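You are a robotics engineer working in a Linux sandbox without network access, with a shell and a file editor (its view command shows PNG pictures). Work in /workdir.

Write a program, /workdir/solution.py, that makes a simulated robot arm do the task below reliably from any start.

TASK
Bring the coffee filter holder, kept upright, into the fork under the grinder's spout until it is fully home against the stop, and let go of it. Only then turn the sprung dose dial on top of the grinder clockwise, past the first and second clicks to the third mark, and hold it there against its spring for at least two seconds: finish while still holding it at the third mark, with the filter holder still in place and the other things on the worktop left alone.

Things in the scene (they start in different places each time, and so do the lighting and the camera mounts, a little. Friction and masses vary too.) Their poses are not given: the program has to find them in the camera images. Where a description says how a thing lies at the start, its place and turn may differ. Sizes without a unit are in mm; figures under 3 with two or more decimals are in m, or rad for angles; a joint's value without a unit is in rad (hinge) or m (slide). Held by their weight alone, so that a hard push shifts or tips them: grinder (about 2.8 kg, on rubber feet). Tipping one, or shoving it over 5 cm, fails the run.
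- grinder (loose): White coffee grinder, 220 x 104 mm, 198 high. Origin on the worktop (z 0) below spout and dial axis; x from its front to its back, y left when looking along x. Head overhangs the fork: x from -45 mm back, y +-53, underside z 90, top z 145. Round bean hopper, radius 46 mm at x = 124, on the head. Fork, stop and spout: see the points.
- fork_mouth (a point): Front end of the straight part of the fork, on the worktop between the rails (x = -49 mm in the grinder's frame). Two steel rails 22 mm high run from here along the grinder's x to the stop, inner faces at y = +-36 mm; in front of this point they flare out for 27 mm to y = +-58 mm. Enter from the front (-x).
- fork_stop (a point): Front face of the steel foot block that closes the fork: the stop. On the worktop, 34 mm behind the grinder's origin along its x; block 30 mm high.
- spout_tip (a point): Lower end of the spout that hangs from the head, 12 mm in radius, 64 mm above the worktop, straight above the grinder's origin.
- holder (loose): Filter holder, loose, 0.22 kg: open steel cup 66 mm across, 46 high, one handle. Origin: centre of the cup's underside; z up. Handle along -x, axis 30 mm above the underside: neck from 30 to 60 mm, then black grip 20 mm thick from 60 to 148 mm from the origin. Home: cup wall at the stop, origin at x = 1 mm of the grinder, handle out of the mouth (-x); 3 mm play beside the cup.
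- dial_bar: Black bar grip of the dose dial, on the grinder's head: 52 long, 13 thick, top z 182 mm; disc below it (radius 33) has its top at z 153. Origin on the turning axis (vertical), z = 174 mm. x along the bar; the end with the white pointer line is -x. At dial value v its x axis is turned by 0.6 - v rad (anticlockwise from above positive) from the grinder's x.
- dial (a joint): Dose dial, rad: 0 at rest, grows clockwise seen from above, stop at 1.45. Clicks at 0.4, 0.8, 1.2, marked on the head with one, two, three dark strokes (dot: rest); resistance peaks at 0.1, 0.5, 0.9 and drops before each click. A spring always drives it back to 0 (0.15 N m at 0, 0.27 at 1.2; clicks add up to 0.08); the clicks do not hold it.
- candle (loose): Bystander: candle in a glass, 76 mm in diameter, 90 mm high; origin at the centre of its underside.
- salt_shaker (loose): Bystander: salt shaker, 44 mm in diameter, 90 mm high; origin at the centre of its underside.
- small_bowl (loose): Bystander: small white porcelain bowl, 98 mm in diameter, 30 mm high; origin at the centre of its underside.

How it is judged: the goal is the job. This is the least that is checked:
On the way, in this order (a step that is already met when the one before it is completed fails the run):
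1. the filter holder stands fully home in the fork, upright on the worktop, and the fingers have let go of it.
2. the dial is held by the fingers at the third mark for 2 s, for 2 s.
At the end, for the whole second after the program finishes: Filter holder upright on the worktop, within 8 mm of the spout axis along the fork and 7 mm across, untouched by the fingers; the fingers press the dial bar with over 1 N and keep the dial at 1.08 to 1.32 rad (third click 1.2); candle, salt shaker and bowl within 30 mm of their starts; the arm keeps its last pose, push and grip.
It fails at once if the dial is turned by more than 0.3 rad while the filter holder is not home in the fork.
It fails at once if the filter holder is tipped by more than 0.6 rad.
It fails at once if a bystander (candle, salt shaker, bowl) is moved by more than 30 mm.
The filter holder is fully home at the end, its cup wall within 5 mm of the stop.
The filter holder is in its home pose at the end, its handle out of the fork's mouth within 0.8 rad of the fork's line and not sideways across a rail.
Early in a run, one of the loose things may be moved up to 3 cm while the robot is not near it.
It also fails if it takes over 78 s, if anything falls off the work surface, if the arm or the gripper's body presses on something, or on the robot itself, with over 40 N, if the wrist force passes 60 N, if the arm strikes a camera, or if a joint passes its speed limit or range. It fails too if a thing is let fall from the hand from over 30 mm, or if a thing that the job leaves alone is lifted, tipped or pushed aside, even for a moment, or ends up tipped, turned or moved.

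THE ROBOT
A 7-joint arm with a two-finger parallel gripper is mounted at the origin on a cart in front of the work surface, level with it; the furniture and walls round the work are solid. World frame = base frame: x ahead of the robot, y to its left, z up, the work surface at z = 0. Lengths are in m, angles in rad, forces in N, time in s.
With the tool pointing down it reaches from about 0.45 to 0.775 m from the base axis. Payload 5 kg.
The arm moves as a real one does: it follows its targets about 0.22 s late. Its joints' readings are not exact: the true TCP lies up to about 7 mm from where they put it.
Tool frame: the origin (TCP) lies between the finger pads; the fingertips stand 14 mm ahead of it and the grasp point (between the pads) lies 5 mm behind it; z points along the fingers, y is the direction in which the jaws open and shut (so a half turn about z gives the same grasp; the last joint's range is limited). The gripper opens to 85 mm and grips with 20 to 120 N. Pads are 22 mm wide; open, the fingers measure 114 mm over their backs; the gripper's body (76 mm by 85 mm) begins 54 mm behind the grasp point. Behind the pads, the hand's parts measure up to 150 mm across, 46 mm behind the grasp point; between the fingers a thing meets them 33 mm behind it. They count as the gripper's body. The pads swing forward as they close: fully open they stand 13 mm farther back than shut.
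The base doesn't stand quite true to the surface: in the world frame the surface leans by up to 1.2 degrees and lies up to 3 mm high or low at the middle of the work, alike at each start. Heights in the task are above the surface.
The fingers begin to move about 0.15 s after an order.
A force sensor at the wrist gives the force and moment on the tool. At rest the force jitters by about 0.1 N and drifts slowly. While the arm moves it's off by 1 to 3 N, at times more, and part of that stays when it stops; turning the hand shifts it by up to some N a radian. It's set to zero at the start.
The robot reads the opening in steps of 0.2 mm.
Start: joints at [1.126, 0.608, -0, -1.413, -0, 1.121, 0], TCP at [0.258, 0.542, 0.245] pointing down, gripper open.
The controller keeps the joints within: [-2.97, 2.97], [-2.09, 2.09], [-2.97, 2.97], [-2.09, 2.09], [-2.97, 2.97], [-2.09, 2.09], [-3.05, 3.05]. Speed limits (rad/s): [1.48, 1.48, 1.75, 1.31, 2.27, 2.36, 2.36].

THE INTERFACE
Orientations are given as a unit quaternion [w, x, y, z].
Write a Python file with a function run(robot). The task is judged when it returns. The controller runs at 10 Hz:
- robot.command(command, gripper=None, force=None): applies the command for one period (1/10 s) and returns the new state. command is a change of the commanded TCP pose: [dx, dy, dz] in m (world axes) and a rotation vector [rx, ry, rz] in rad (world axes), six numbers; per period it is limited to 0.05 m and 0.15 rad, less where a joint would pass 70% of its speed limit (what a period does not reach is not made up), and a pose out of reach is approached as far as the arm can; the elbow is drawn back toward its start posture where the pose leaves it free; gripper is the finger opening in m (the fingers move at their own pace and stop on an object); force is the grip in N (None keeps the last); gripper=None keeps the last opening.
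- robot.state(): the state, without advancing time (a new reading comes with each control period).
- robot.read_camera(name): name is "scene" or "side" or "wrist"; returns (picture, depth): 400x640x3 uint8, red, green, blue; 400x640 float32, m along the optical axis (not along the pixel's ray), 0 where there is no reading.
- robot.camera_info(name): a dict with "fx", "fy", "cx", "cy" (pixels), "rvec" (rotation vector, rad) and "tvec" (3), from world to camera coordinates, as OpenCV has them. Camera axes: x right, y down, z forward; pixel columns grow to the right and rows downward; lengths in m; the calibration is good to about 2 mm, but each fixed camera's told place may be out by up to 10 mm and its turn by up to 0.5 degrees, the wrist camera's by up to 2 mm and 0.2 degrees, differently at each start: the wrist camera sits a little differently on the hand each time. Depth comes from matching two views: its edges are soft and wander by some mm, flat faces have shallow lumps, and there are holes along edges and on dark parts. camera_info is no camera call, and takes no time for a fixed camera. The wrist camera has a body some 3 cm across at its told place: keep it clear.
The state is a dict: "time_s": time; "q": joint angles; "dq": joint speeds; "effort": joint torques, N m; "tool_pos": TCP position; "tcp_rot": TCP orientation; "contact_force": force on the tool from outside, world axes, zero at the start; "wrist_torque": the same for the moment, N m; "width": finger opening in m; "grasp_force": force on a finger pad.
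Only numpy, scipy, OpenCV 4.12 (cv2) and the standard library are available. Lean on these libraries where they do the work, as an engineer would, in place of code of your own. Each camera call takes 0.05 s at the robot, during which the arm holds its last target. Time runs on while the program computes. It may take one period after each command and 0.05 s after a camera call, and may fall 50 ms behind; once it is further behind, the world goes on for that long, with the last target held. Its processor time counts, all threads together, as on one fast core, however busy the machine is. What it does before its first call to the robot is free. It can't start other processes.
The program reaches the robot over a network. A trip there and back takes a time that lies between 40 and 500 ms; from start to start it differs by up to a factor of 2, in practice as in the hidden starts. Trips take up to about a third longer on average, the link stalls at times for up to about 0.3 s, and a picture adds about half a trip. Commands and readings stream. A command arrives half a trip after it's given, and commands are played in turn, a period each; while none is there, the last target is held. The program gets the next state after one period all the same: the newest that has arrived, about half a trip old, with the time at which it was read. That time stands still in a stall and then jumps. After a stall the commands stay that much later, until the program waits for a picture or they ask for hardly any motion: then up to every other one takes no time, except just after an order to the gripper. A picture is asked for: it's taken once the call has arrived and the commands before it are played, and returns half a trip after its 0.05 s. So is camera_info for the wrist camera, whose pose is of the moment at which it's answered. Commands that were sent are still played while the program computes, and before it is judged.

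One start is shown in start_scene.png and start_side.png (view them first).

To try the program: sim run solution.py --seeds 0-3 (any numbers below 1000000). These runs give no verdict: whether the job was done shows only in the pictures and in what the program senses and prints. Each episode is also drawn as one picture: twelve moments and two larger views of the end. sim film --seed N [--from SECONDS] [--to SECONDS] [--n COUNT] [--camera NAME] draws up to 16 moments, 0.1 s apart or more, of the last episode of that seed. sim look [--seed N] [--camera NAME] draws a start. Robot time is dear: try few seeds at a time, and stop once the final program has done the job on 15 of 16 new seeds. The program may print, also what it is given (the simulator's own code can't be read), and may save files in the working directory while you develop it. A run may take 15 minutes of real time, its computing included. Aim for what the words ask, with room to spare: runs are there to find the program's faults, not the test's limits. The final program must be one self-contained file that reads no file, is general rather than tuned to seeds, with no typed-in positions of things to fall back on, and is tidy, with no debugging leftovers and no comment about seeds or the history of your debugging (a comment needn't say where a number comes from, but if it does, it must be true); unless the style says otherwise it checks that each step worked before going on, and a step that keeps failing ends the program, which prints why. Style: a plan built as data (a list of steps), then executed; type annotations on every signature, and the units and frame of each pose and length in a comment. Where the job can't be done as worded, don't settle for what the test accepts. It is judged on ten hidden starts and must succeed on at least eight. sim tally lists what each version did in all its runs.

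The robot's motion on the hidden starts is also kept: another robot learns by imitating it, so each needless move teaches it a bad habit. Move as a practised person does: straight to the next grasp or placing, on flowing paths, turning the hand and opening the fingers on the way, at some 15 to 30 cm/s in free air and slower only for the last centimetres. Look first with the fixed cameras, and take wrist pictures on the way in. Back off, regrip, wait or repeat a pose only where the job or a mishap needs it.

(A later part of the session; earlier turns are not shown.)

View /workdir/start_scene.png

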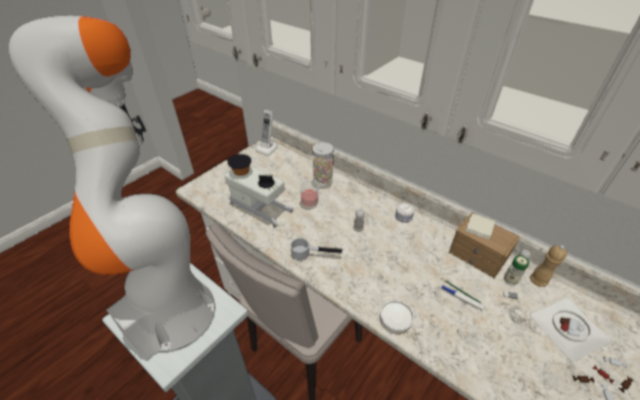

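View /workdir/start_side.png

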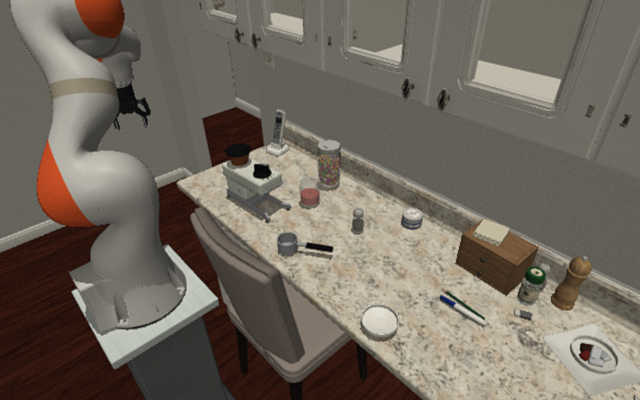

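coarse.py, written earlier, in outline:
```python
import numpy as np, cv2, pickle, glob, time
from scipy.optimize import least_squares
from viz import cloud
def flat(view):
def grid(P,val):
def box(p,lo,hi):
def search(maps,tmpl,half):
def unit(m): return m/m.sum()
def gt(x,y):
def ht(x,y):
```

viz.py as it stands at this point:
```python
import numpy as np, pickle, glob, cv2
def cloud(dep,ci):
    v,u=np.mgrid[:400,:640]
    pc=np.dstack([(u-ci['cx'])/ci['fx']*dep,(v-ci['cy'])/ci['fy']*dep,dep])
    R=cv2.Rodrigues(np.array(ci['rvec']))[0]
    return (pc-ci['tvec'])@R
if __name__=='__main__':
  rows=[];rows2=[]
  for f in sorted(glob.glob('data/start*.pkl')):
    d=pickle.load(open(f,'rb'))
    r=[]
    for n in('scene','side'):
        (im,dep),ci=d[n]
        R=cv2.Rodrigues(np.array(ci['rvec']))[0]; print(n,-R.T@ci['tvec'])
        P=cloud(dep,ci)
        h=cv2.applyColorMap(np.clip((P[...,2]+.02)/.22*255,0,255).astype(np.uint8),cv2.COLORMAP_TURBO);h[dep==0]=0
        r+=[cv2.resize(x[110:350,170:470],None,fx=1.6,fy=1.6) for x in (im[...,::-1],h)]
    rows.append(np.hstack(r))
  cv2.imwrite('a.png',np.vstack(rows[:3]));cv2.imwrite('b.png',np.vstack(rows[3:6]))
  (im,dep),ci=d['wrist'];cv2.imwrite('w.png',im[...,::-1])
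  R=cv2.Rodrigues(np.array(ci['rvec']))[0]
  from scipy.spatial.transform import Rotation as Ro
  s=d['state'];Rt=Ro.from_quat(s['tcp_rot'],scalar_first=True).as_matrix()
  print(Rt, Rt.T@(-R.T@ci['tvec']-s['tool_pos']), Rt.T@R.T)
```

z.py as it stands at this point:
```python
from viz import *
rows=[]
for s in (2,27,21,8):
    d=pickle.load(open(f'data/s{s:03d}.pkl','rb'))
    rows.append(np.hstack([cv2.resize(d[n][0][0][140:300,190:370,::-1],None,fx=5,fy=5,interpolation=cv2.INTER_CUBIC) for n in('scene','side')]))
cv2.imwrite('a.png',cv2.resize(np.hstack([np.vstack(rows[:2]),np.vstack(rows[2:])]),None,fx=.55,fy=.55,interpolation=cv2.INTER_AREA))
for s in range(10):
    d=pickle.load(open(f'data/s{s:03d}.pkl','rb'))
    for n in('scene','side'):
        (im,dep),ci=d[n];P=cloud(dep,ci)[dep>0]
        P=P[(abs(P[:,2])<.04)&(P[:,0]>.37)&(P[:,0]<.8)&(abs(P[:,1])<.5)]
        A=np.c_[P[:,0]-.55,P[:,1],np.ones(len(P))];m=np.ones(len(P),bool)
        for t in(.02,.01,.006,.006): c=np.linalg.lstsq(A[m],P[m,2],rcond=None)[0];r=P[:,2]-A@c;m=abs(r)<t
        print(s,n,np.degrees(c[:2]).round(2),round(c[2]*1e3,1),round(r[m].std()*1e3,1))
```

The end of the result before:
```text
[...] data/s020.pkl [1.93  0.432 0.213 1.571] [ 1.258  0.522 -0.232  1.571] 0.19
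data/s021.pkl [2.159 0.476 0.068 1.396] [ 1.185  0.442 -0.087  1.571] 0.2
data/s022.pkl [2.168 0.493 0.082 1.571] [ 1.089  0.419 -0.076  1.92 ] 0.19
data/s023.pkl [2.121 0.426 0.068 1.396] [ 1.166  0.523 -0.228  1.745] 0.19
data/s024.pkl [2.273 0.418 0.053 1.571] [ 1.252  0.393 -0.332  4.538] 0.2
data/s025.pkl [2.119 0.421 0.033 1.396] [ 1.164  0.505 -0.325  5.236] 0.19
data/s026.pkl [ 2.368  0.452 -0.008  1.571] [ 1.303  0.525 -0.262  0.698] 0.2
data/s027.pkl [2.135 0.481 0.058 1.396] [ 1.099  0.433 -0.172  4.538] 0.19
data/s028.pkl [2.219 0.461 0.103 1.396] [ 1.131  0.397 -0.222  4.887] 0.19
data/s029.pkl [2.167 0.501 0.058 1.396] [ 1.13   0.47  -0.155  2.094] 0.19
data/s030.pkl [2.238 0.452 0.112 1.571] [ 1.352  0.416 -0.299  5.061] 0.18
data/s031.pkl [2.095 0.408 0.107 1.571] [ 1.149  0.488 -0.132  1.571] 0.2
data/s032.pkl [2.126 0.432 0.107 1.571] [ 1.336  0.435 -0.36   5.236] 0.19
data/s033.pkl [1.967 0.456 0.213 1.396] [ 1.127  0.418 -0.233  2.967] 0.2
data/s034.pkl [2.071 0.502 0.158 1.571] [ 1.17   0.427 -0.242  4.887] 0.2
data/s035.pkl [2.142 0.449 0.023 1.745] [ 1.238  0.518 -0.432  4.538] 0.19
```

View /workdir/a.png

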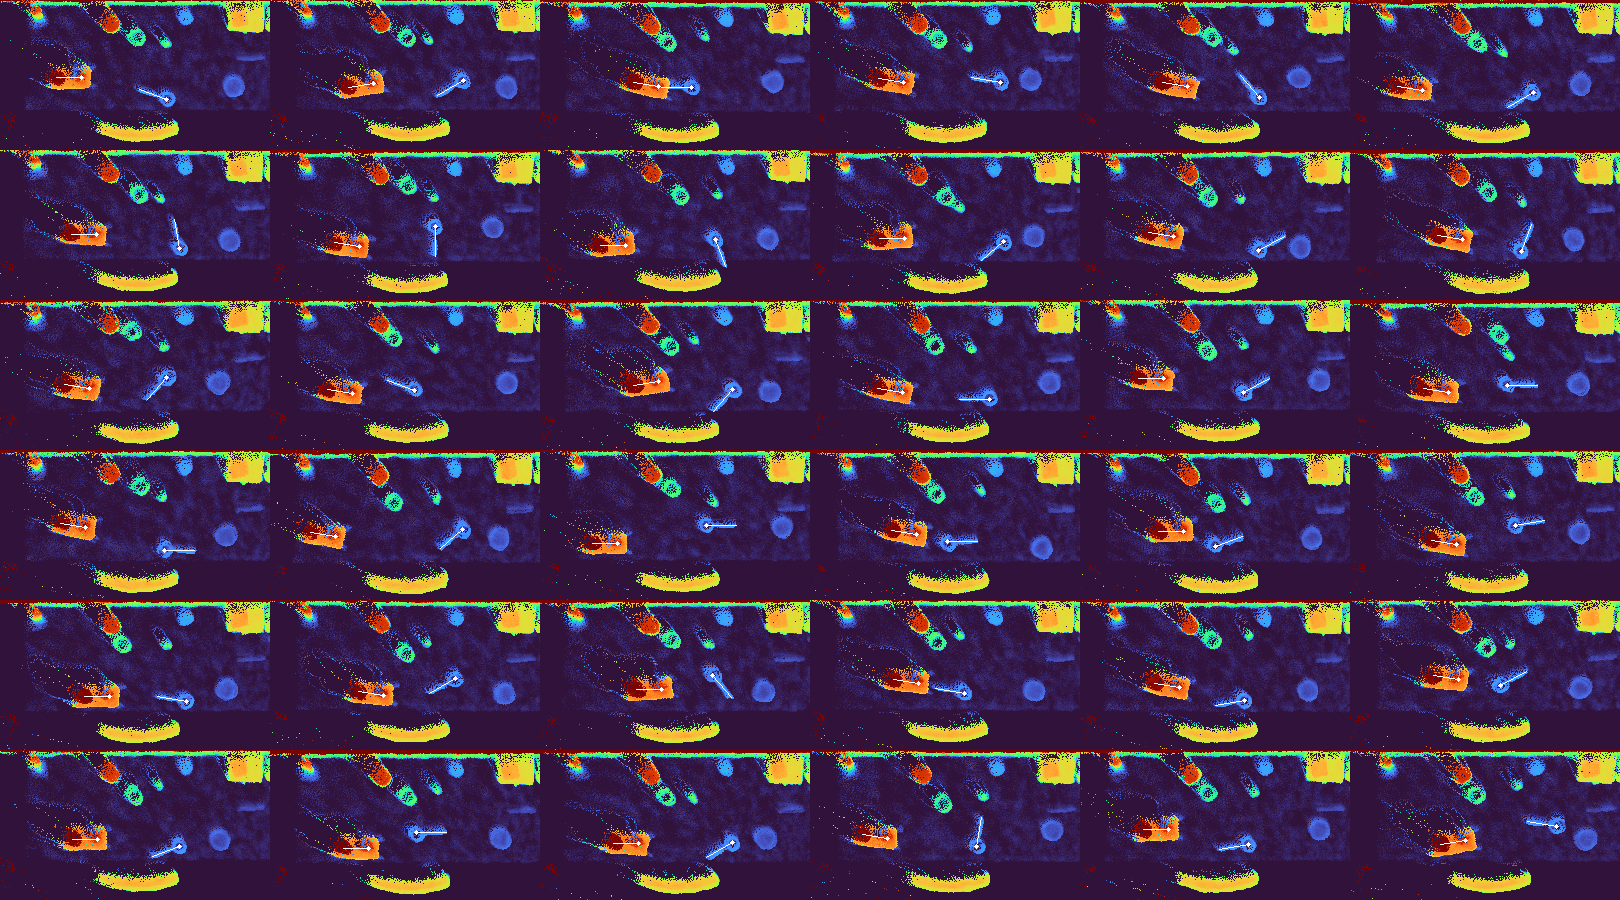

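```bash
cd /workdir; cat > explore.py <<'E'
import sys; sys.path.insert(0,'/workdir')
import numpy as np, pickle
from scipy.spatial.transform import Rotation as Ro
from coarse import find
def Rm(p): return Ro.from_euler('ZYX',[p[3],p[4],p[5]])*Ro.from_rotvec([np.pi,0,0])
def run(robot):
    d={};log=[]
    def fixed(): return {n:(robot.read_camera(n),robot.camera_info(n)) for n in('scene','side')}
    d['f0']=fixed();G,H,_=find(d['f0']);s=robot.state()
    cur=np.r_[s['tool_pos'],s['q'][0]-s['q'][6],0,0]
    def go(t,T,w=None):
        nonlocal cur
        a=cur.copy();n=int(T*10)
        for k in list(range(1,n+1))+[n]*6:
            u=k/n;p=a+(t-a)*(1-np.cos(np.pi*u))/2
            s=robot.command(np.r_[p[:3]-cur[:3],(Rm(p)*Rm(cur).inv()).as_rotvec()],gripper=w);cur=p;log.append((p,s))
    def look(k):
        d[k]=(robot.read_camera('wrist'),robot.camera_info('wrist'));d['f'+k]=fixed();d['s'+k]=robot.state()
    yaw=(H[3]+np.pi+np.pi+.5)%(2*np.pi)-np.pi-.5
    if abs(yaw+.5)>2.5: yaw-=np.pi*np.sign(yaw)
    y1=(cur[3]+yaw)/2
    go(np.array([G[1]-.04*np.cos(y1),G[2]-.04*np.sin(y1),.26,y1,0,0]),3);look('g')
    c=np.array(H[1:3])-.08*np.array([np.cos(H[3]),np.sin(H[3])])-.03*np.array([np.cos(yaw),np.sin(yaw)])
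    c*=max(1,.43/np.hypot(*c))
    go(np.array([*c,.26,yaw,0,0]),2.5,.05)
    go(np.array([*c,.17,yaw,0,0]),1);look('h')
    d['log']=log;d['G']=G;d['H']=H
    key=f"{abs(d['f0']['scene'][1]['tvec'][1])*1e6:.0f}";print(key,G,H)
    pickle.dump(d,open(f'/workdir/data/e_{key}.pkl','wb'))
E
sim run explore.py --seeds 0-3; cat > z.py <<'E'
from viz import *
rows=[]
for f in sorted(glob.glob('data/e_*.pkl')):
    d=pickle.load(open(f,'rb'));r=[]
    for k in 'gh':
        (im,dep),ci=d[k];P=cloud(dep,ci)
        h=cv2.applyColorMap(np.clip((P[...,2]+.02)/.22*255,0,255).astype(np.uint8),cv2.COLORMAP_TURBO);h[dep==0]=0
        r+=[im[...,::-1],h]
    rows.append(np.hstack(r))
cv2.imwrite('a.png',cv2.resize(np.vstack(rows),None,fx=.78,fy=.78,interpolation=cv2.INTER_AREA))
np.set_printoptions(precision=4,suppress=True,linewidth=160)
for p,s in d['log']: print(round(s['time_s'],3),p[:4],((s['tool_pos']-p[:3])*1e3).round(1),s['q'].round(2),s['contact_force'].round(1),s['width'])
E
python3 z.py
```

View /workdir/a.png

```text
seed 0: ran (11.81 s, 0.24 s of it while the program computed)
  peaks (forces smoothed over 0.04 s; joint_speed as a share of its limit): {'wrist_N': 0.73, 'joint_speed': 0.36}
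  printed:
    345328 (2.2715277671813965, np.float64(0.46621286845164955), np.float64(0.008487496054206484), np.float64(1.3962634015954636)) (1.1976871490478516, np.float64(0.4625), np.float64(-0.15750000000000003), np.float64(4.71238898038469))
seed 1: ran (11.42 s, 0.23 s of it while the program computed)
  peaks (forces smoothed over 0.04 s; joint_speed as a share of its limit): {'wrist_N': 0.7, 'joint_speed': 0.28}
  printed:
    360737 (2.101896047592163, np.float64(0.4837871315483505), np.float64(0.08348749605420644), np.float64(1.7453292519943295)) (1.3207404613494873, np.float64(0.49500000000000005), np.float64(-0.36513139720814414), np.float64(5.235987755982989))
seed 2: ran (11.36 s, 0.23 s of it while the program computed)
  peaks (forces smoothed over 0.04 s; joint_speed as a share of its limit): {'wrist_N': 0.7, 'joint_speed': 0.31}
  printed:
    333216 (2.123748779296875, np.float64(0.48621286845164957), np.float64(0.13348749605420648), np.float64(1.3962634015954636)) (1.238592505455017, np.float64(0.48794935022831887), np.float64(-0.3516644264156714), np.float64(4.537856055185257))
seed 3: ran (11.25 s, 0.23 s of it while the program computed)
  peaks (forces smoothed over 0.04 s; joint_speed as a share of its limit): {'wrist_N': 0.69, 'joint_speed': 0.27}
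  printed:
    333437 (2.0445752143859863, np.float64(0.5125), np.float64(0.19250000000000006), np.float64(1.5707963267948966)) (1.2108242511749268, np.float64(0.4036888921170882), np.float64(-0.23418309414322494), np.float64(4.363323129985823))
seed 0 drawn, picture: /workdir/pics/film_40_0.png
seed 1 drawn, picture: /workdir/pics/film_40_1.png
seed 2 drawn, picture: /workdir/pics/film_40_2.png
seed 3 drawn, picture: /workdir/pics/film_40_3.png
4 run
0.633 [0.2587 0.5403 0.2454 1.123 ] [-0.5  1.3 -0. ] [ 1.13  0.61 -0.   -1.41 -0.    1.12 -0.  ] [-0.   0.1 -0.1] 0.085462
0.725 [0.2602 0.5366 0.2455 1.1141] [-2.   4.9 -0.2] [ 1.13  0.61 -0.   -1.41  0.    1.12  0.  ] [-0.2  0.1 -0.5] 0.085462
0.808 [0.2627 0.5303 0.2457 1.0994] [-4.3 10.7 -0.3] [ 1.13  0.61 -0.   -1.41  0.    1.12  0.  ] [-0.3  0.4 -0. ] 0.085462
0.925 [0.2662 0.5217 0.2459 1.079 ] [-6.9 16.8 -0.6] [ 1.12  0.6  -0.   -1.42  0.    1.12  0.  ] [-0.7  1.  -0.4] 0.085462
1.033 [0.2706 0.5108 0.2463 1.0532] [-9.4 23.2 -0.7] [ 1.12  0.6  -0.   -1.43  0.    1.11  0.01] [-0.7  0.   1. ] 0.085462
1.125 [0.2759 0.4977 0.2467 1.0222] [-12.3  30.6  -1. ] [ 1.11  0.59 -0.01 -1.45  0.01  1.11  0.01] [-0.4  0.7 -0.5] 0.085462
1.225 [0.282  0.4826 0.2472 0.9865] [-15.1  37.6  -1.2] [ 1.11  0.57 -0.01 -1.47  0.01  1.1   0.02] [-1.   0.8  0.3] 0.085462
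1.325 [0.2889 0.4655 0.2477 0.9462] [-17.8  44.5  -1.4] [ 1.1   0.56 -0.02 -1.49  0.01  1.09  0.02] [0.2 0.8 0.7] 0.085462
1.425 [0.2964 0.4469 0.2483 0.902 ] [-20.2  50.8  -1.5] [ 1.08  0.54 -0.03 -1.52  0.02  1.08  0.03] [ 1.7  1.5 -0.9] 0.085462
1.525 [0.3046 0.4267 0.249  0.8544] [-22.3  56.4  -1.7] [ 1.07  0.52 -0.04 -1.55  0.02  1.07  0.04] [-0.2  0.6  0.5] 0.085462
1.625 [0.3132 0.4052 0.2497 0.8037] [-24.1  61.3  -1.8] [ 1.05  0.5  -0.05 -1.59  0.03  1.06  0.05] [-1.3  1.6 -1.1] 0.085462
1.717 [0.3223 0.3828 0.2504 0.7506] [-26.3  67.1  -2. ] [ 1.03  0.48 -0.06 -1.62  0.03  1.05  0.06] [-1.6 -0.3 -0.5] 0.085462
1.825 [0.3317 0.3595 0.2511 0.6957] [-26.9  69.   -2. ] [ 1.01  0.45 -0.07 -1.66  0.04  1.04  0.06] [-0.1  1.3  2. ] 0.085462
1.925 [0.3413 0.3358 0.2519 0.6395] [-27.8  71.7  -2.1] [ 0.98  0.42 -0.09 -1.69  0.04  1.03  0.07] [0.4 0.  0.7] 0.085462
2.025 [0.351  0.3118 0.2527 0.5827] [-28.4  73.7  -2.1] [ 0.96  0.4  -0.11 -1.73  0.05  1.02  0.08] [-1.4 -0.1 -0.7] 0.085462
2.125 [0.3607 0.2877 0.2534 0.5259] [-28.8  74.8  -2.2] [ 0.93  0.38 -0.12 -1.76  0.05  1.01  0.08] [-2.   1.9  0.2] 0.085462
2.225 [0.3703 0.264  0.2542 0.4697] [-28.8  75.1  -2.2] [ 0.9   0.36 -0.14 -1.79  0.06  1.    0.09] [ 1.6  1.2 -0.6] 0.085462
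2.317 [0.3797 0.2407 0.2549 0.4148] [-29.4  76.5  -2.3] [ 0.86  0.34 -0.16 -1.82  0.06  0.99  0.09] [0.2 0.2 0.8] 0.085462
2.425 [0.3887 0.2183 0.2556 0.3617] [-28.   73.2  -2.2] [ 0.83  0.32 -0.18 -1.84  0.07  0.99  0.09] [-1.9 -1.3  0.2] 0.085462
2.525 [0.3974 0.1968 0.2563 0.3111] [-27.1  71.1  -2.1] [ 0.79  0.3  -0.2  -1.86  0.07  0.99  0.09] [-2.5  1.1  1.7] 0.085462
2.633 [0.4056 0.1767 0.257  0.2634] [-25.3  66.3  -2. ] [ 0.75  0.29 -0.22 -1.87  0.07  0.98  0.08] [-1.4 -0.1  0.9] 0.085462
2.733 [0.4131 0.158  0.2576 0.2192] [-24.   62.8  -1.9] [ 0.71  0.28 -0.23 -1.88  0.08  0.98  0.08] [-2.3 -1.3  1.3] 0.085462
2.833 [0.42   0.1409 0.2581 0.179 ] [-22.3  58.6  -1.8] [ 0.68  0.28 -0.25 -1.89  0.08  0.98  0.07] [-1.7 -0.8  0.7] 0.085462
2.908 [0.4261 0.1258 0.2586 0.1432] [-22.4  58.5  -1.8] [ 0.66  0.28 -0.27 -1.89  0.09  0.98  0.07] [-2.6 -1.1 -0.3] 0.085462
3.025 [0.4314 0.1127 0.259  0.1122] [-19.   49.7  -1.6] [ 0.62  0.28 -0.28 -1.89  0.09  0.98  0.06] [-1.9 -1.5  0. ] 0.085462
3.117 [0.4358 0.1018 0.2594 0.0864] [-17.2  44.8  -1.4] [ 0.59  0.28 -0.29 -1.89  0.1   0.99  0.06] [-1.3 -1.3  0.3] 0.085462
3.217 [0.4393 0.0932 0.2596 0.066 ] [-14.6  38.   -1.2] [ 0.56  0.28 -0.31 -1.89  0.1   0.99  0.06] [-1.6 -0.2 -1. ] 0.085462
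3.325 [0.4418 0.0869 0.2598 0.0513] [-11.5  29.8  -0.9] [ 0.53  0.28 -0.31 -1.88  0.1   0.99  0.05] [-3.   0.  -0.7] 0.085462
3.425 [0.4433 0.0832 0.26   0.0424] [-8.6 22.4 -0.7] [ 0.51  0.28 -0.32 -1.88  0.11  0.99  0.05] [-1.2  0.   0.2] 0.085462
3.533 [0.4438 0.0819 0.26   0.0394] [-5.4 14.1 -0.4] [ 0.49  0.29 -0.32 -1.88  0.11  1.    0.05] [-4.4 -0.4 -0.5] 0.085462
3.625 [0.4438 0.0819 0.26   0.0394] [-3.1  8.2 -0.3] [ 0.47  0.29 -0.32 -1.87  0.11  1.    0.05] [-2.3 -0.9 -1.3] 0.085462
3.733 [0.4438 0.0819 0.26   0.0394] [-1.4  3.8 -0.1] [ 0.46  0.29 -0.32 -1.87  0.11  1.    0.05] [-2.5 -0.  -0.6] 0.085462
3.817 [0.4438 0.0819 0.26   0.0394] [-0.7  1.9 -0.1] [ 0.45  0.29 -0.31 -1.87  0.11  1.    0.05] [-2.5  0.2 -0.6] 0.085462
3.925 [0.4438 0.0819 0.26   0.0394] [-0.3  0.8 -0. ] [ 0.44  0.29 -0.31 -1.87  0.1   1.    0.05] [-3.2  0.1 -0.4] 0.085462
4.025 [0.4438 0.0819 0.26   0.0394] [-0.1  0.3 -0. ] [ 0.44  0.29 -0.3  -1.87  0.1   1.    0.05] [-3.4  0.2 -0.1] 0.085462
4.125 [0.4438 0.0819 0.26   0.0394] [-0.1  0.2 -0. ] [ 0.43  0.29 -0.29 -1.87  0.1   1.    0.06] [-3.1  0.2 -0.2] 0.085462
4.85 [0.4438 0.0805 0.26   0.0351] [ 0.   1.4 -0. ] [ 0.41  0.29 -0.27 -1.87  0.09  1.    0.06] [-3.1  0.4 -0.2] 0.085462
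4.925 [0.4438 0.0764 0.26   0.0223] [0.1 5.5 0. ] [ 0.41  0.29 -0.27 -1.87  0.09  1.    0.06] [-3.3  0.4 -0.3] 0.085462
5.042 [0.4437 0.0696 0.26   0.0013] [ 0.1 11.5 -0. ] [ 0.41  0.29 -0.27 -1.87  0.09  1.    0.06] [-3.3  0.6  0.1] 0.077677
5.142 [ 0.4436  0.0602  0.26   -0.0278] [ 0.2 18.5 -0. ] [ 0.4   0.29 -0.27 -1.87  0.09  1.    0.07] [-2.5  0.4  0.5] 0.063837
5.242 [ 0.4435  0.0483  0.26   -0.0644] [ 0.3 25.7 -0. ] [ 0.39  0.29 -0.27 -1.87  0.09  1.    0.07] [-2.7  1.7 -0.9] 0.050516
5.35 [ 0.4433  0.0342  0.26   -0.1078] [ 0.4 32.3  0. ] [ 0.37  0.28 -0.27 -1.88  0.09  0.99  0.08] [-3.4 -0.7  0.3] 0.049997
5.45 [ 0.4431  0.0181  0.26   -0.1576] [ 0.6 39.3  0. ] [ 0.36  0.28 -0.27 -1.88  0.09  0.99  0.09] [-2.7  0.5 -0.4] 0.049997
5.542 [ 0.4429  0.0003  0.26   -0.2128] [ 0.7 46.8 -0. ] [ 0.34  0.28 -0.28 -1.88  0.09  0.99  0.09] [-2.   0.4  0.8] 0.049997
5.642 [ 0.4427 -0.0191  0.26   -0.2726] [ 0.9 52.9  0. ] [ 0.32  0.28 -0.29 -1.89  0.09  0.99  0.1 ] [-2.2  1.  -0.5] 0.049997
5.742 [ 0.4425 -0.0396  0.26   -0.336 ] [ 1.1 58.2  0. ] [ 0.29  0.27 -0.3  -1.89  0.09  0.99  0.11] [-3.9  1.7 -0.2] 0.049997
5.842 [ 0.4423 -0.061   0.26   -0.4021] [ 1.3 62.3  0. ] [ 0.26  0.27 -0.31 -1.89  0.1   0.99  0.12] [-3.3  1.   0.2] 0.049997
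5.942 [ 0.442  -0.0829  0.26   -0.4698] [ 1.4 65.4  0. ] [ 0.23  0.28 -0.32 -1.89  0.1   0.99  0.14] [-4.2  0.6 -0.8] 0.049997
6.042 [ 0.4418 -0.105   0.26   -0.538 ] [ 1.6 67.5 -0. ] [ 0.2   0.28 -0.33 -1.89  0.11  0.99  0.15] [-3.7 -0.2  0.9] 0.049997
6.142 [ 0.4416 -0.1269  0.26   -0.6057] [ 1.7 68.5 -0. ] [ 0.17  0.29 -0.35 -1.88  0.12  1.    0.16] [-3.2  2.1  0.4] 0.049997
6.242 [ 0.4413 -0.1483  0.26   -0.6718] [ 1.7 68.3 -0. ] [ 0.13  0.29 -0.37 -1.87  0.12  1.    0.17] [-4.5  2.5  1.2] 0.049997
6.342 [ 0.4411 -0.1689  0.26   -0.7352] [ 1.7 67.2 -0. ] [ 0.09  0.3  -0.38 -1.86  0.13  1.    0.18] [-5.6  0.9 -1.3] 0.049997
6.45 [ 0.4409 -0.1882  0.26   -0.795 ] [ 1.7 63.1 -0. ] [ 0.06  0.32 -0.4  -1.84  0.14  1.01  0.2 ] [-3.3  1.  -1.1] 0.049997
6.542 [ 0.4407 -0.2061  0.26   -0.8502] [ 1.7 61.7  0. ] [ 0.02  0.33 -0.41 -1.83  0.15  1.01  0.21] [-4.5  2.4 -0.1] 0.049997
6.642 [ 0.4405 -0.2222  0.26   -0.8999] [ 1.5 57.4  0.1] [-0.02  0.35 -0.42 -1.81  0.16  1.02  0.23] [-4.9  0.7  0.1] 0.049997
6.742 [ 0.4404 -0.2363  0.26   -0.9434] [ 1.4 52.2  0.1] [-0.05  0.36 -0.42 -1.79  0.17  1.03  0.24] [-4.5 -0.3  1.3] 0.049997
6.85 [ 0.4402 -0.2481  0.26   -0.98  ] [ 1.2 44.8  0.1] [-0.09  0.38 -0.42 -1.77  0.18  1.03  0.26] [-4.7  2.4 -1.3] 0.049997
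6.942 [ 0.4401 -0.2575  0.26   -1.009 ] [ 1.1 39.5  0.1] [-0.12  0.39 -0.42 -1.75  0.18  1.04  0.28] [-5.4  2.4  0.6] 0.049997
7.033 [ 0.4401 -0.2643  0.26   -1.0301] [ 0.9 33.2  0.1] [-0.15  0.4  -0.42 -1.73  0.19  1.04  0.29] [-4.4  1.7  0. ] 0.049997
7.142 [ 0.44   -0.2685  0.26   -1.0429] [ 0.6 24.2  0.1] [-0.18  0.42 -0.42 -1.71  0.19  1.05  0.31] [-4.9  3.   0.3] 0.049997
7.242 [ 0.44   -0.2699  0.26   -1.0472] [ 0.4 16.   0.1] [-0.21  0.42 -0.41 -1.7   0.19  1.06  0.32] [-5.   1.1 -0.8] 0.049997
7.35 [ 0.44   -0.2699  0.26   -1.0472] [0.2 8.4 0. ] [-0.23  0.43 -0.4  -1.69  0.19  1.06  0.33] [-5.7  1.3  0.4] 0.049997
7.442 [ 0.44   -0.2699  0.26   -1.0472] [0.1 4.4 0. ] [-0.24  0.43 -0.39 -1.68  0.19  1.06  0.34] [-5.   2.4  0.4] 0.049997
7.542 [ 0.44   -0.2699  0.26   -1.0472] [ 0.  2. -0.] [-0.26  0.44 -0.38 -1.68  0.18  1.06  0.35] [-5.3  2.3  0.3] 0.049997
7.642 [ 0.44   -0.2699  0.26   -1.0472] [ 0.   0.8 -0. ] [-0.27  0.44 -0.37 -1.68  0.18  1.06  0.35] [-4.8  2.3  0.1] 0.049997
7.725 [ 0.44   -0.2699  0.26   -1.0472] [-0.   0.4 -0. ] [-0.28  0.43 -0.36 -1.68  0.17  1.06  0.36] [-4.4  2.4  0.2] 0.049997
7.842 [ 0.44   -0.2699  0.26   -1.0472] [-0.   0.2 -0. ] [-0.29  0.43 -0.34 -1.68  0.16  1.06  0.36] [-4.5  2.7  0.3] 0.049997
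7.942 [ 0.44   -0.2699  0.2578 -1.0472] [-0.   0.1  2.2] [-0.3   0.43 -0.33 -1.68  0.16  1.06  0.37] [-4.3  2.4  0.3] 0.049997
8.042 [ 0.44   -0.2699  0.2514 -1.0472] [-0.   0.   8.5] [-0.3   0.43 -0.32 -1.68  0.15  1.06  0.37] [-4.5  2.4  0.4] 0.049997
8.142 [ 0.44   -0.2699  0.2415 -1.0472] [ 0.   0.  17.5] [-0.31  0.43 -0.31 -1.68  0.15  1.06  0.38] [-4.3  2.6  1.1] 0.049997
8.242 [ 0.44   -0.2699  0.2289 -1.0472] [ 0.  -0.1 26.8] [-0.32  0.43 -0.3  -1.68  0.14  1.05  0.38] [-5.   3.   0.4] 0.049997
8.342 [ 0.44   -0.2699  0.215  -1.0472] [ 0.1 -0.1 34.5] [-0.33  0.44 -0.29 -1.69  0.14  1.03  0.38] [-4.7  1.7  0.4] 0.049997
8.45 [ 0.44   -0.2699  0.2011 -1.0472] [ 0.2 -0.1 38.4] [-0.34  0.45 -0.27 -1.7   0.14  1.01  0.38] [-3.8  2.6  0.2] 0.049997
8.542 [ 0.44   -0.2699  0.1885 -1.0472] [ 0.2 -0.1 40.3] [-0.35  0.47 -0.26 -1.71  0.14  0.99  0.38] [-5.   3.2 -0.5] 0.049997
8.642 [ 0.44   -0.2699  0.1786 -1.0472] [ 0.2 -0.1 37.6] [-0.36  0.48 -0.25 -1.72  0.14  0.96  0.38] [-5.3  2.6  0.1] 0.049997
8.742 [ 0.44   -0.2699  0.1722 -1.0472] [ 0.2 -0.2 31.2] [-0.37  0.5  -0.24 -1.73  0.14  0.93  0.38] [-4.4  1.8 -1. ] 0.049997
8.842 [ 0.44   -0.2699  0.17   -1.0472] [ 0.2 -0.1 21.8] [-0.38  0.52 -0.23 -1.74  0.14  0.9   0.38] [-4.3  1.3 -0. ] 0.049997
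8.942 [ 0.44   -0.2699  0.17   -1.0472] [ 0.1 -0.1 12.4] [-0.39  0.53 -0.22 -1.74  0.14  0.88  0.38] [-5.3  2.6 -1.6] 0.049997
9.033 [ 0.44   -0.2699  0.17   -1.0472] [ 0.  -0.   6.5] [-0.39  0.54 -0.21 -1.75  0.14  0.87  0.39] [-4.6  2.  -1.2] 0.049997
9.142 [ 0.44   -0.2699  0.17   -1.0472] [-0.  -0.   2.8] [-0.4   0.54 -0.2  -1.75  0.14  0.86  0.39] [-4.7  2.4  0.2] 0.049997
9.242 [ 0.44   -0.2699  0.17   -1.0472] [-0.   0.   1.2] [-0.4   0.55 -0.19 -1.75  0.13  0.86  0.39] [-4.3  2.5  0.2] 0.049997
9.342 [ 0.44   -0.2699  0.17   -1.0472] [-0.   0.   0.5] [-0.41  0.55 -0.19 -1.75  0.13  0.85  0.4 ] [-4.8  2.5  0.1] 0.049997
9.442 [ 0.44   -0.2699  0.17   -1.0472] [-0.   0.   0.2] [-0.41  0.55 -0.18 -1.75  0.12  0.85  0.4 ] [-4.8  2.6  0.2] 0.049997
```

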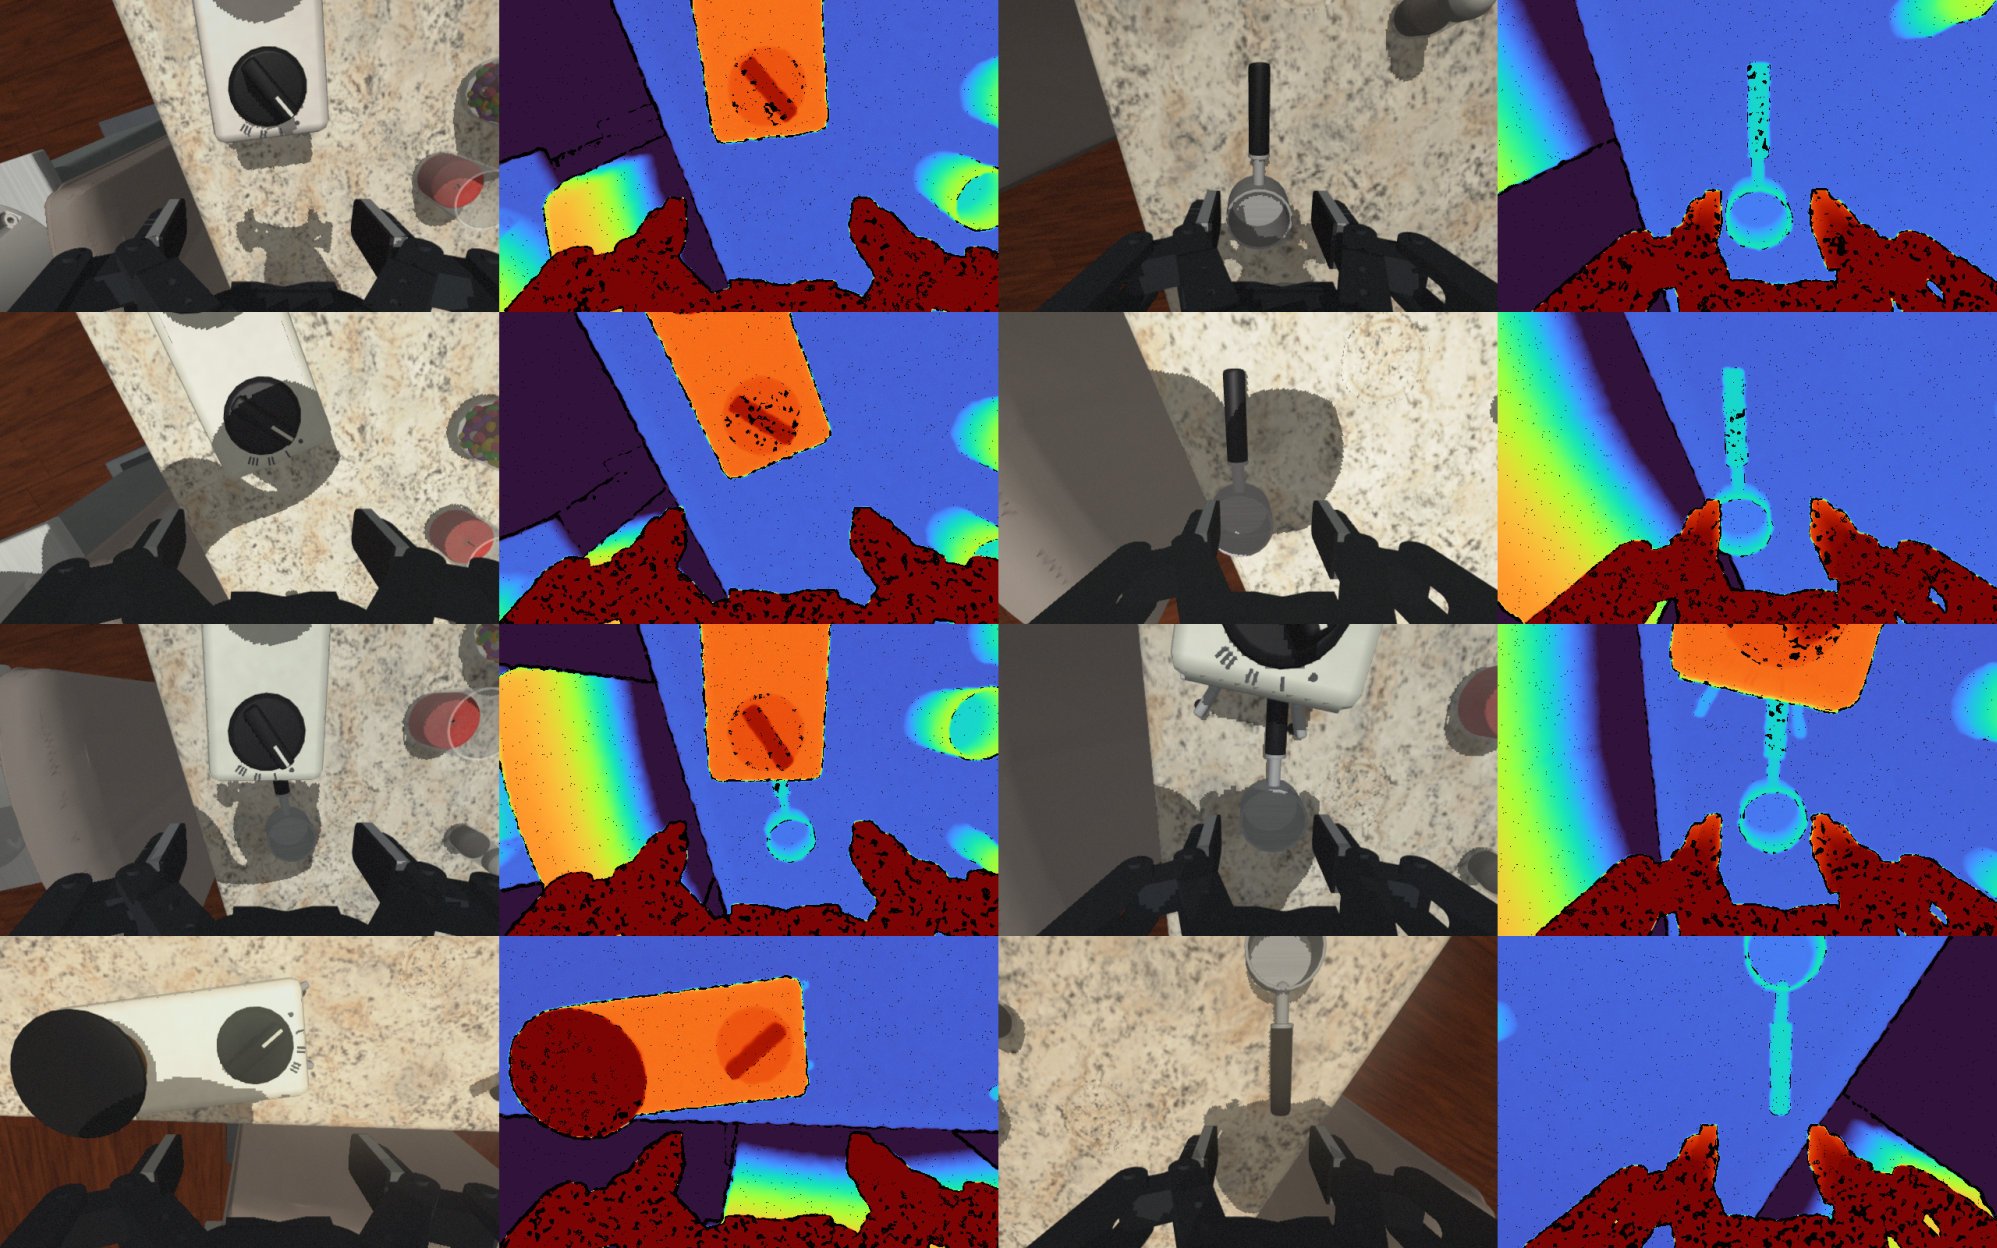

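```bash
cd /workdir; cat > fine.py <<'E'
from coarse import *
from scipy.spatial.transform import Rotation as Ro
def cyl(p,c,r,z0,z1):
    a=np.hypot(p[...,0]-c,p[...,1])-r;b=np.maximum(z0-p[...,2],p[...,2]-z1)
    return np.hypot(np.maximum(a,0),np.maximum(b,0))+np.minimum(np.maximum(a,b),0)
def gs(p):
    c,s=np.cos(.6),np.sin(.6);pb=np.stack([c*p[:,0]+s*p[:,1],-s*p[:,0]+c*p[:,1],p[:,2]],1)
    return np.min([box(p,(-.045,-.053,.09),(.175,.053,.145)),cyl(p,0,.033,.145,.153),cyl(p,.124,.046,.19,.198),box(pb,(-.026,-.0065,.15),(.026,.0065,.182))],0)
def loc(P,x):
    c,s=np.cos(x[2]),np.sin(x[2]);d=P[:,:2]-x[:2];return np.c_[c*d[:,0]+s*d[:,1],-s*d[:,0]+c*d[:,1],P[:,2]]
ims=[]
for f in sorted(glob.glob('data/e_*.pkl')):
    d=pickle.load(open(f,'rb'))
    for k in 'hg':
        (im,dep),ci=d[k];P=cloud(dep,ci);Q=P[dep>0];A=np.c_[Q[:,:2]-[.5,0],np.ones(len(Q))];r=Q[:,2]
        for t in(.02,.008,.004,.003): m=abs(r)<t;c=np.linalg.lstsq(A[m],Q[m,2],rcond=None)[0];r=Q[:,2]-A@c
        print(k,'plane',np.degrees(c[:2]).round(2),(c[2]*1e3).round(1),(r[m].std()*1e3).round(2))
    n=np.array([-c[0],-c[1],1]);n/=np.linalg.norm(n);Rt=Ro.align_vectors([n],[[0,0,1]])[0].as_matrix();o=np.array([.5,0,c[2]])
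    T=lambda X:(X-o)@Rt+[.5,0,0]
    Q=T(Q);x=np.array(d['G'][1:])
    for w in(.02,.008,.005):
        S=Q[(abs(gs(loc(Q,x)))<w)&(Q[:,2]>.1)]
        x=least_squares(lambda x:gs(loc(S,x)),x,loss='soft_l1',f_scale=.001).x
    L=loc(Q,x)
    print(' coarse',np.round(d['G'][1:],4),'sdf',x.round(4),'head z',np.median(L[(abs(L[:,0]-.055)<.015)&(abs(L[:,1])<.04),2]).round(4))
    R=cv2.Rodrigues(np.array(ci['rvec']))[0];C=T(-R.T@ci['tvec'])
    def rays(uv,z):
        D=np.c_[(uv[:,0]-ci['cx'])/ci['fx'],(uv[:,1]-ci['cy'])/ci['fy'],np.ones(len(uv))]@R@Rt
        return C+D*((z-C[2])/D[:,2:])
    g=cv2.cvtColor(im,cv2.COLOR_RGB2GRAY)
    uv=np.argwhere(cv2.Canny(g,60,120)>0)[:,::-1].astype(float)
    a,b=rays(uv,.145),rays(uv,.153)
    res=lambda y,a,b:np.minimum(np.linalg.norm(a[:,:2]-y[:2],axis=1),np.linalg.norm(b[:,:2]-y[:2],axis=1))-y[2]
    y=np.r_[x[:2],.033]
    for w in(.004,.002,.001):
        m=abs(res(y,a,b))<w;y=least_squares(res,y,args=(a[m],b[m]),loss='soft_l1',f_scale=.0003).x
    print(' disc',y.round(4),'in grinder frame',(loc(np.array([[y[0],y[1],0]]),x)*1e3).round(1),m.sum())
    S=4000;v=np.zeros((600,1000,3),np.uint8);L=L[(L[:,2]>.1)];L=L[np.argsort(L[:,2])]
    col=cv2.applyColorMap(np.clip((L[:,2]-.12)/.08*255,0,255).astype(np.uint8)[:,None],cv2.COLORMAP_TURBO)[:,0]
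    for p,cc in zip(L,col): cv2.circle(v,(int((p[0]+.06)*S),int(300-p[1]*S)),1,cc.tolist(),-1)
    cv2.rectangle(v,(int(.015*S),int(300-.053*S)),(int(.235*S),int(300+.053*S)),(255,255,255));cv2.circle(v,(240,300),132,(255,255,255))
    ims.append(v)
cv2.imwrite('a.png',np.vstack([np.hstack(ims[:2]),np.hstack(ims[2:4])]))
rows=[np.hstack([d[k][n][0][0][80:320,120:420,::-1] for k in('f0','fg','fh') for n in('scene','side')]) for d in [pickle.load(open(f,'rb')) for f in sorted(glob.glob('data/e_*.pkl'))]]
cv2.imwrite('b.png',np.vstack(rows))
E
python3 fine.py
```

View /workdir/a.png

View /workdir/b.png

```text
h plane [-0.06 -0.64] 3.1 0.83
g plane [ 0.02 -0.24] 4.6 0.91
 coarse [0.4862 0.1335 1.3963] sdf [0.4941 0.148  1.3804] head z 0.1465
 disc [0.4932 0.1481 0.0319] in grinder frame [[-0.1  0.9  0. ]] 378
h plane [-0.21 -0.51] 4.5 0.84
g plane [-0.15 -0.21] 5.5 0.91
 coarse [0.5125 0.1925 1.5708] sdf [0.5113 0.1954 1.569 ] head z 0.1466
 disc [0.5112 0.1956 0.0319] in grinder frame [[0.1 0.  0. ]] 357
h plane [-0.25 -0.48] 4.3 0.86
g plane [-0.23 -0.29] 4.6 0.92
 coarse [0.4662 0.0085 1.3963] sdf [0.4677 0.0065 1.3446] head z 0.1467
 disc [0.467  0.007  0.0319] in grinder frame [[0.3 0.8 0. ]] 354
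h plane [-0.1  -0.45] 3.7 0.82
g plane [-0.2  -0.11] 3.3 0.92
 coarse [0.4838 0.0835 1.7453] sdf [0.4801 0.0917 1.7382] head z 0.3038
 disc [0.4811 0.0913 0.0321] in grinder frame [[-0.6 -0.9  0. ]] 366
```

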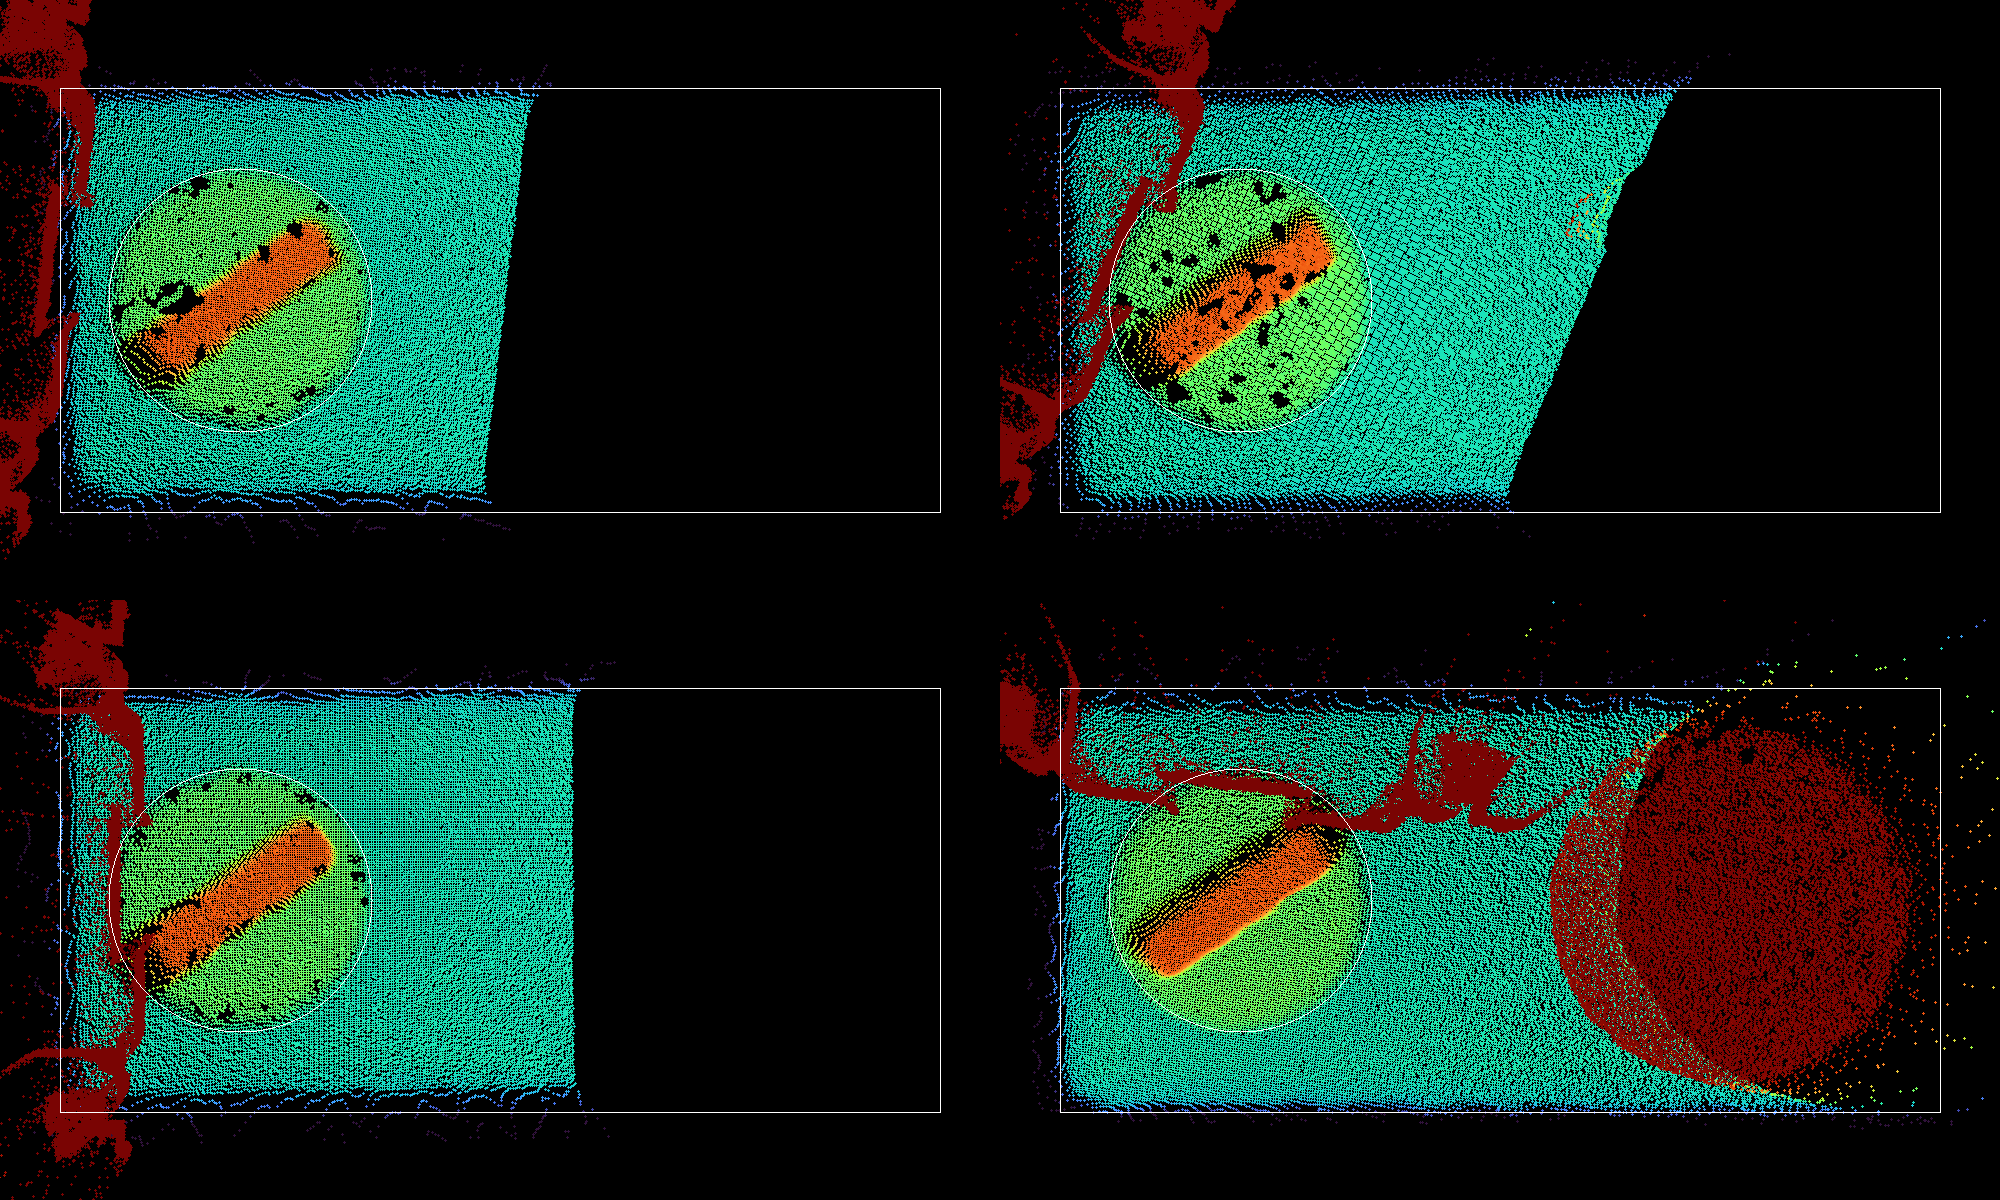

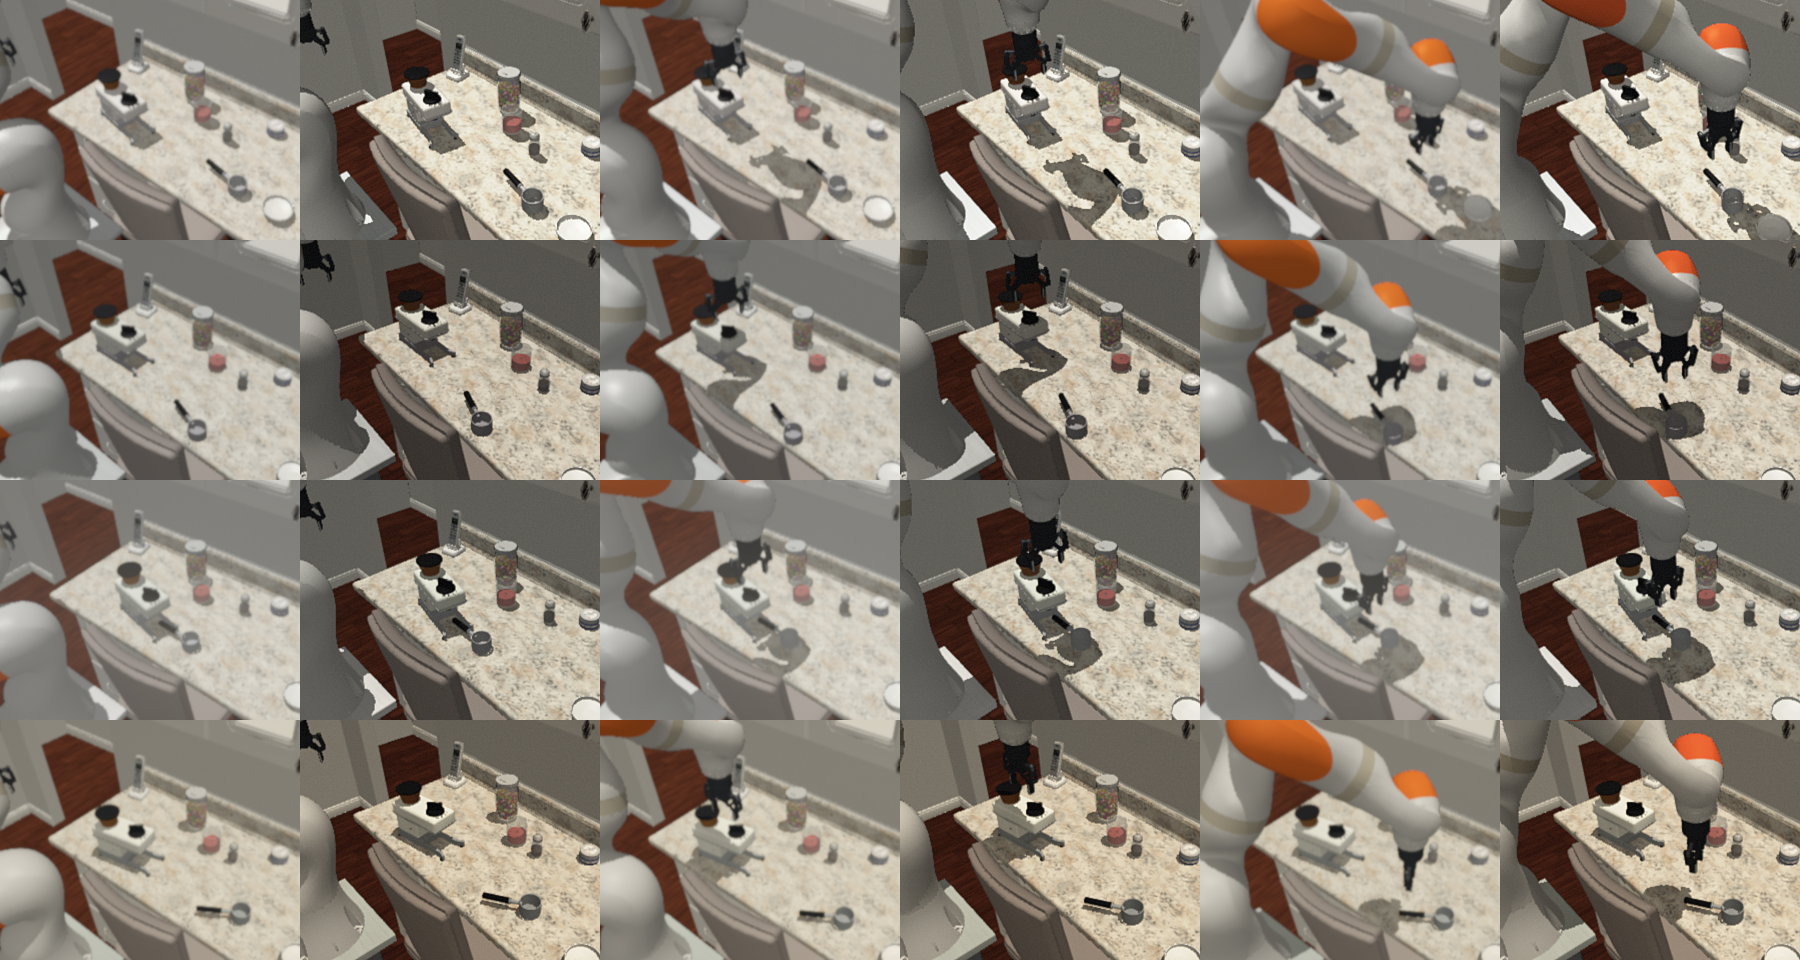

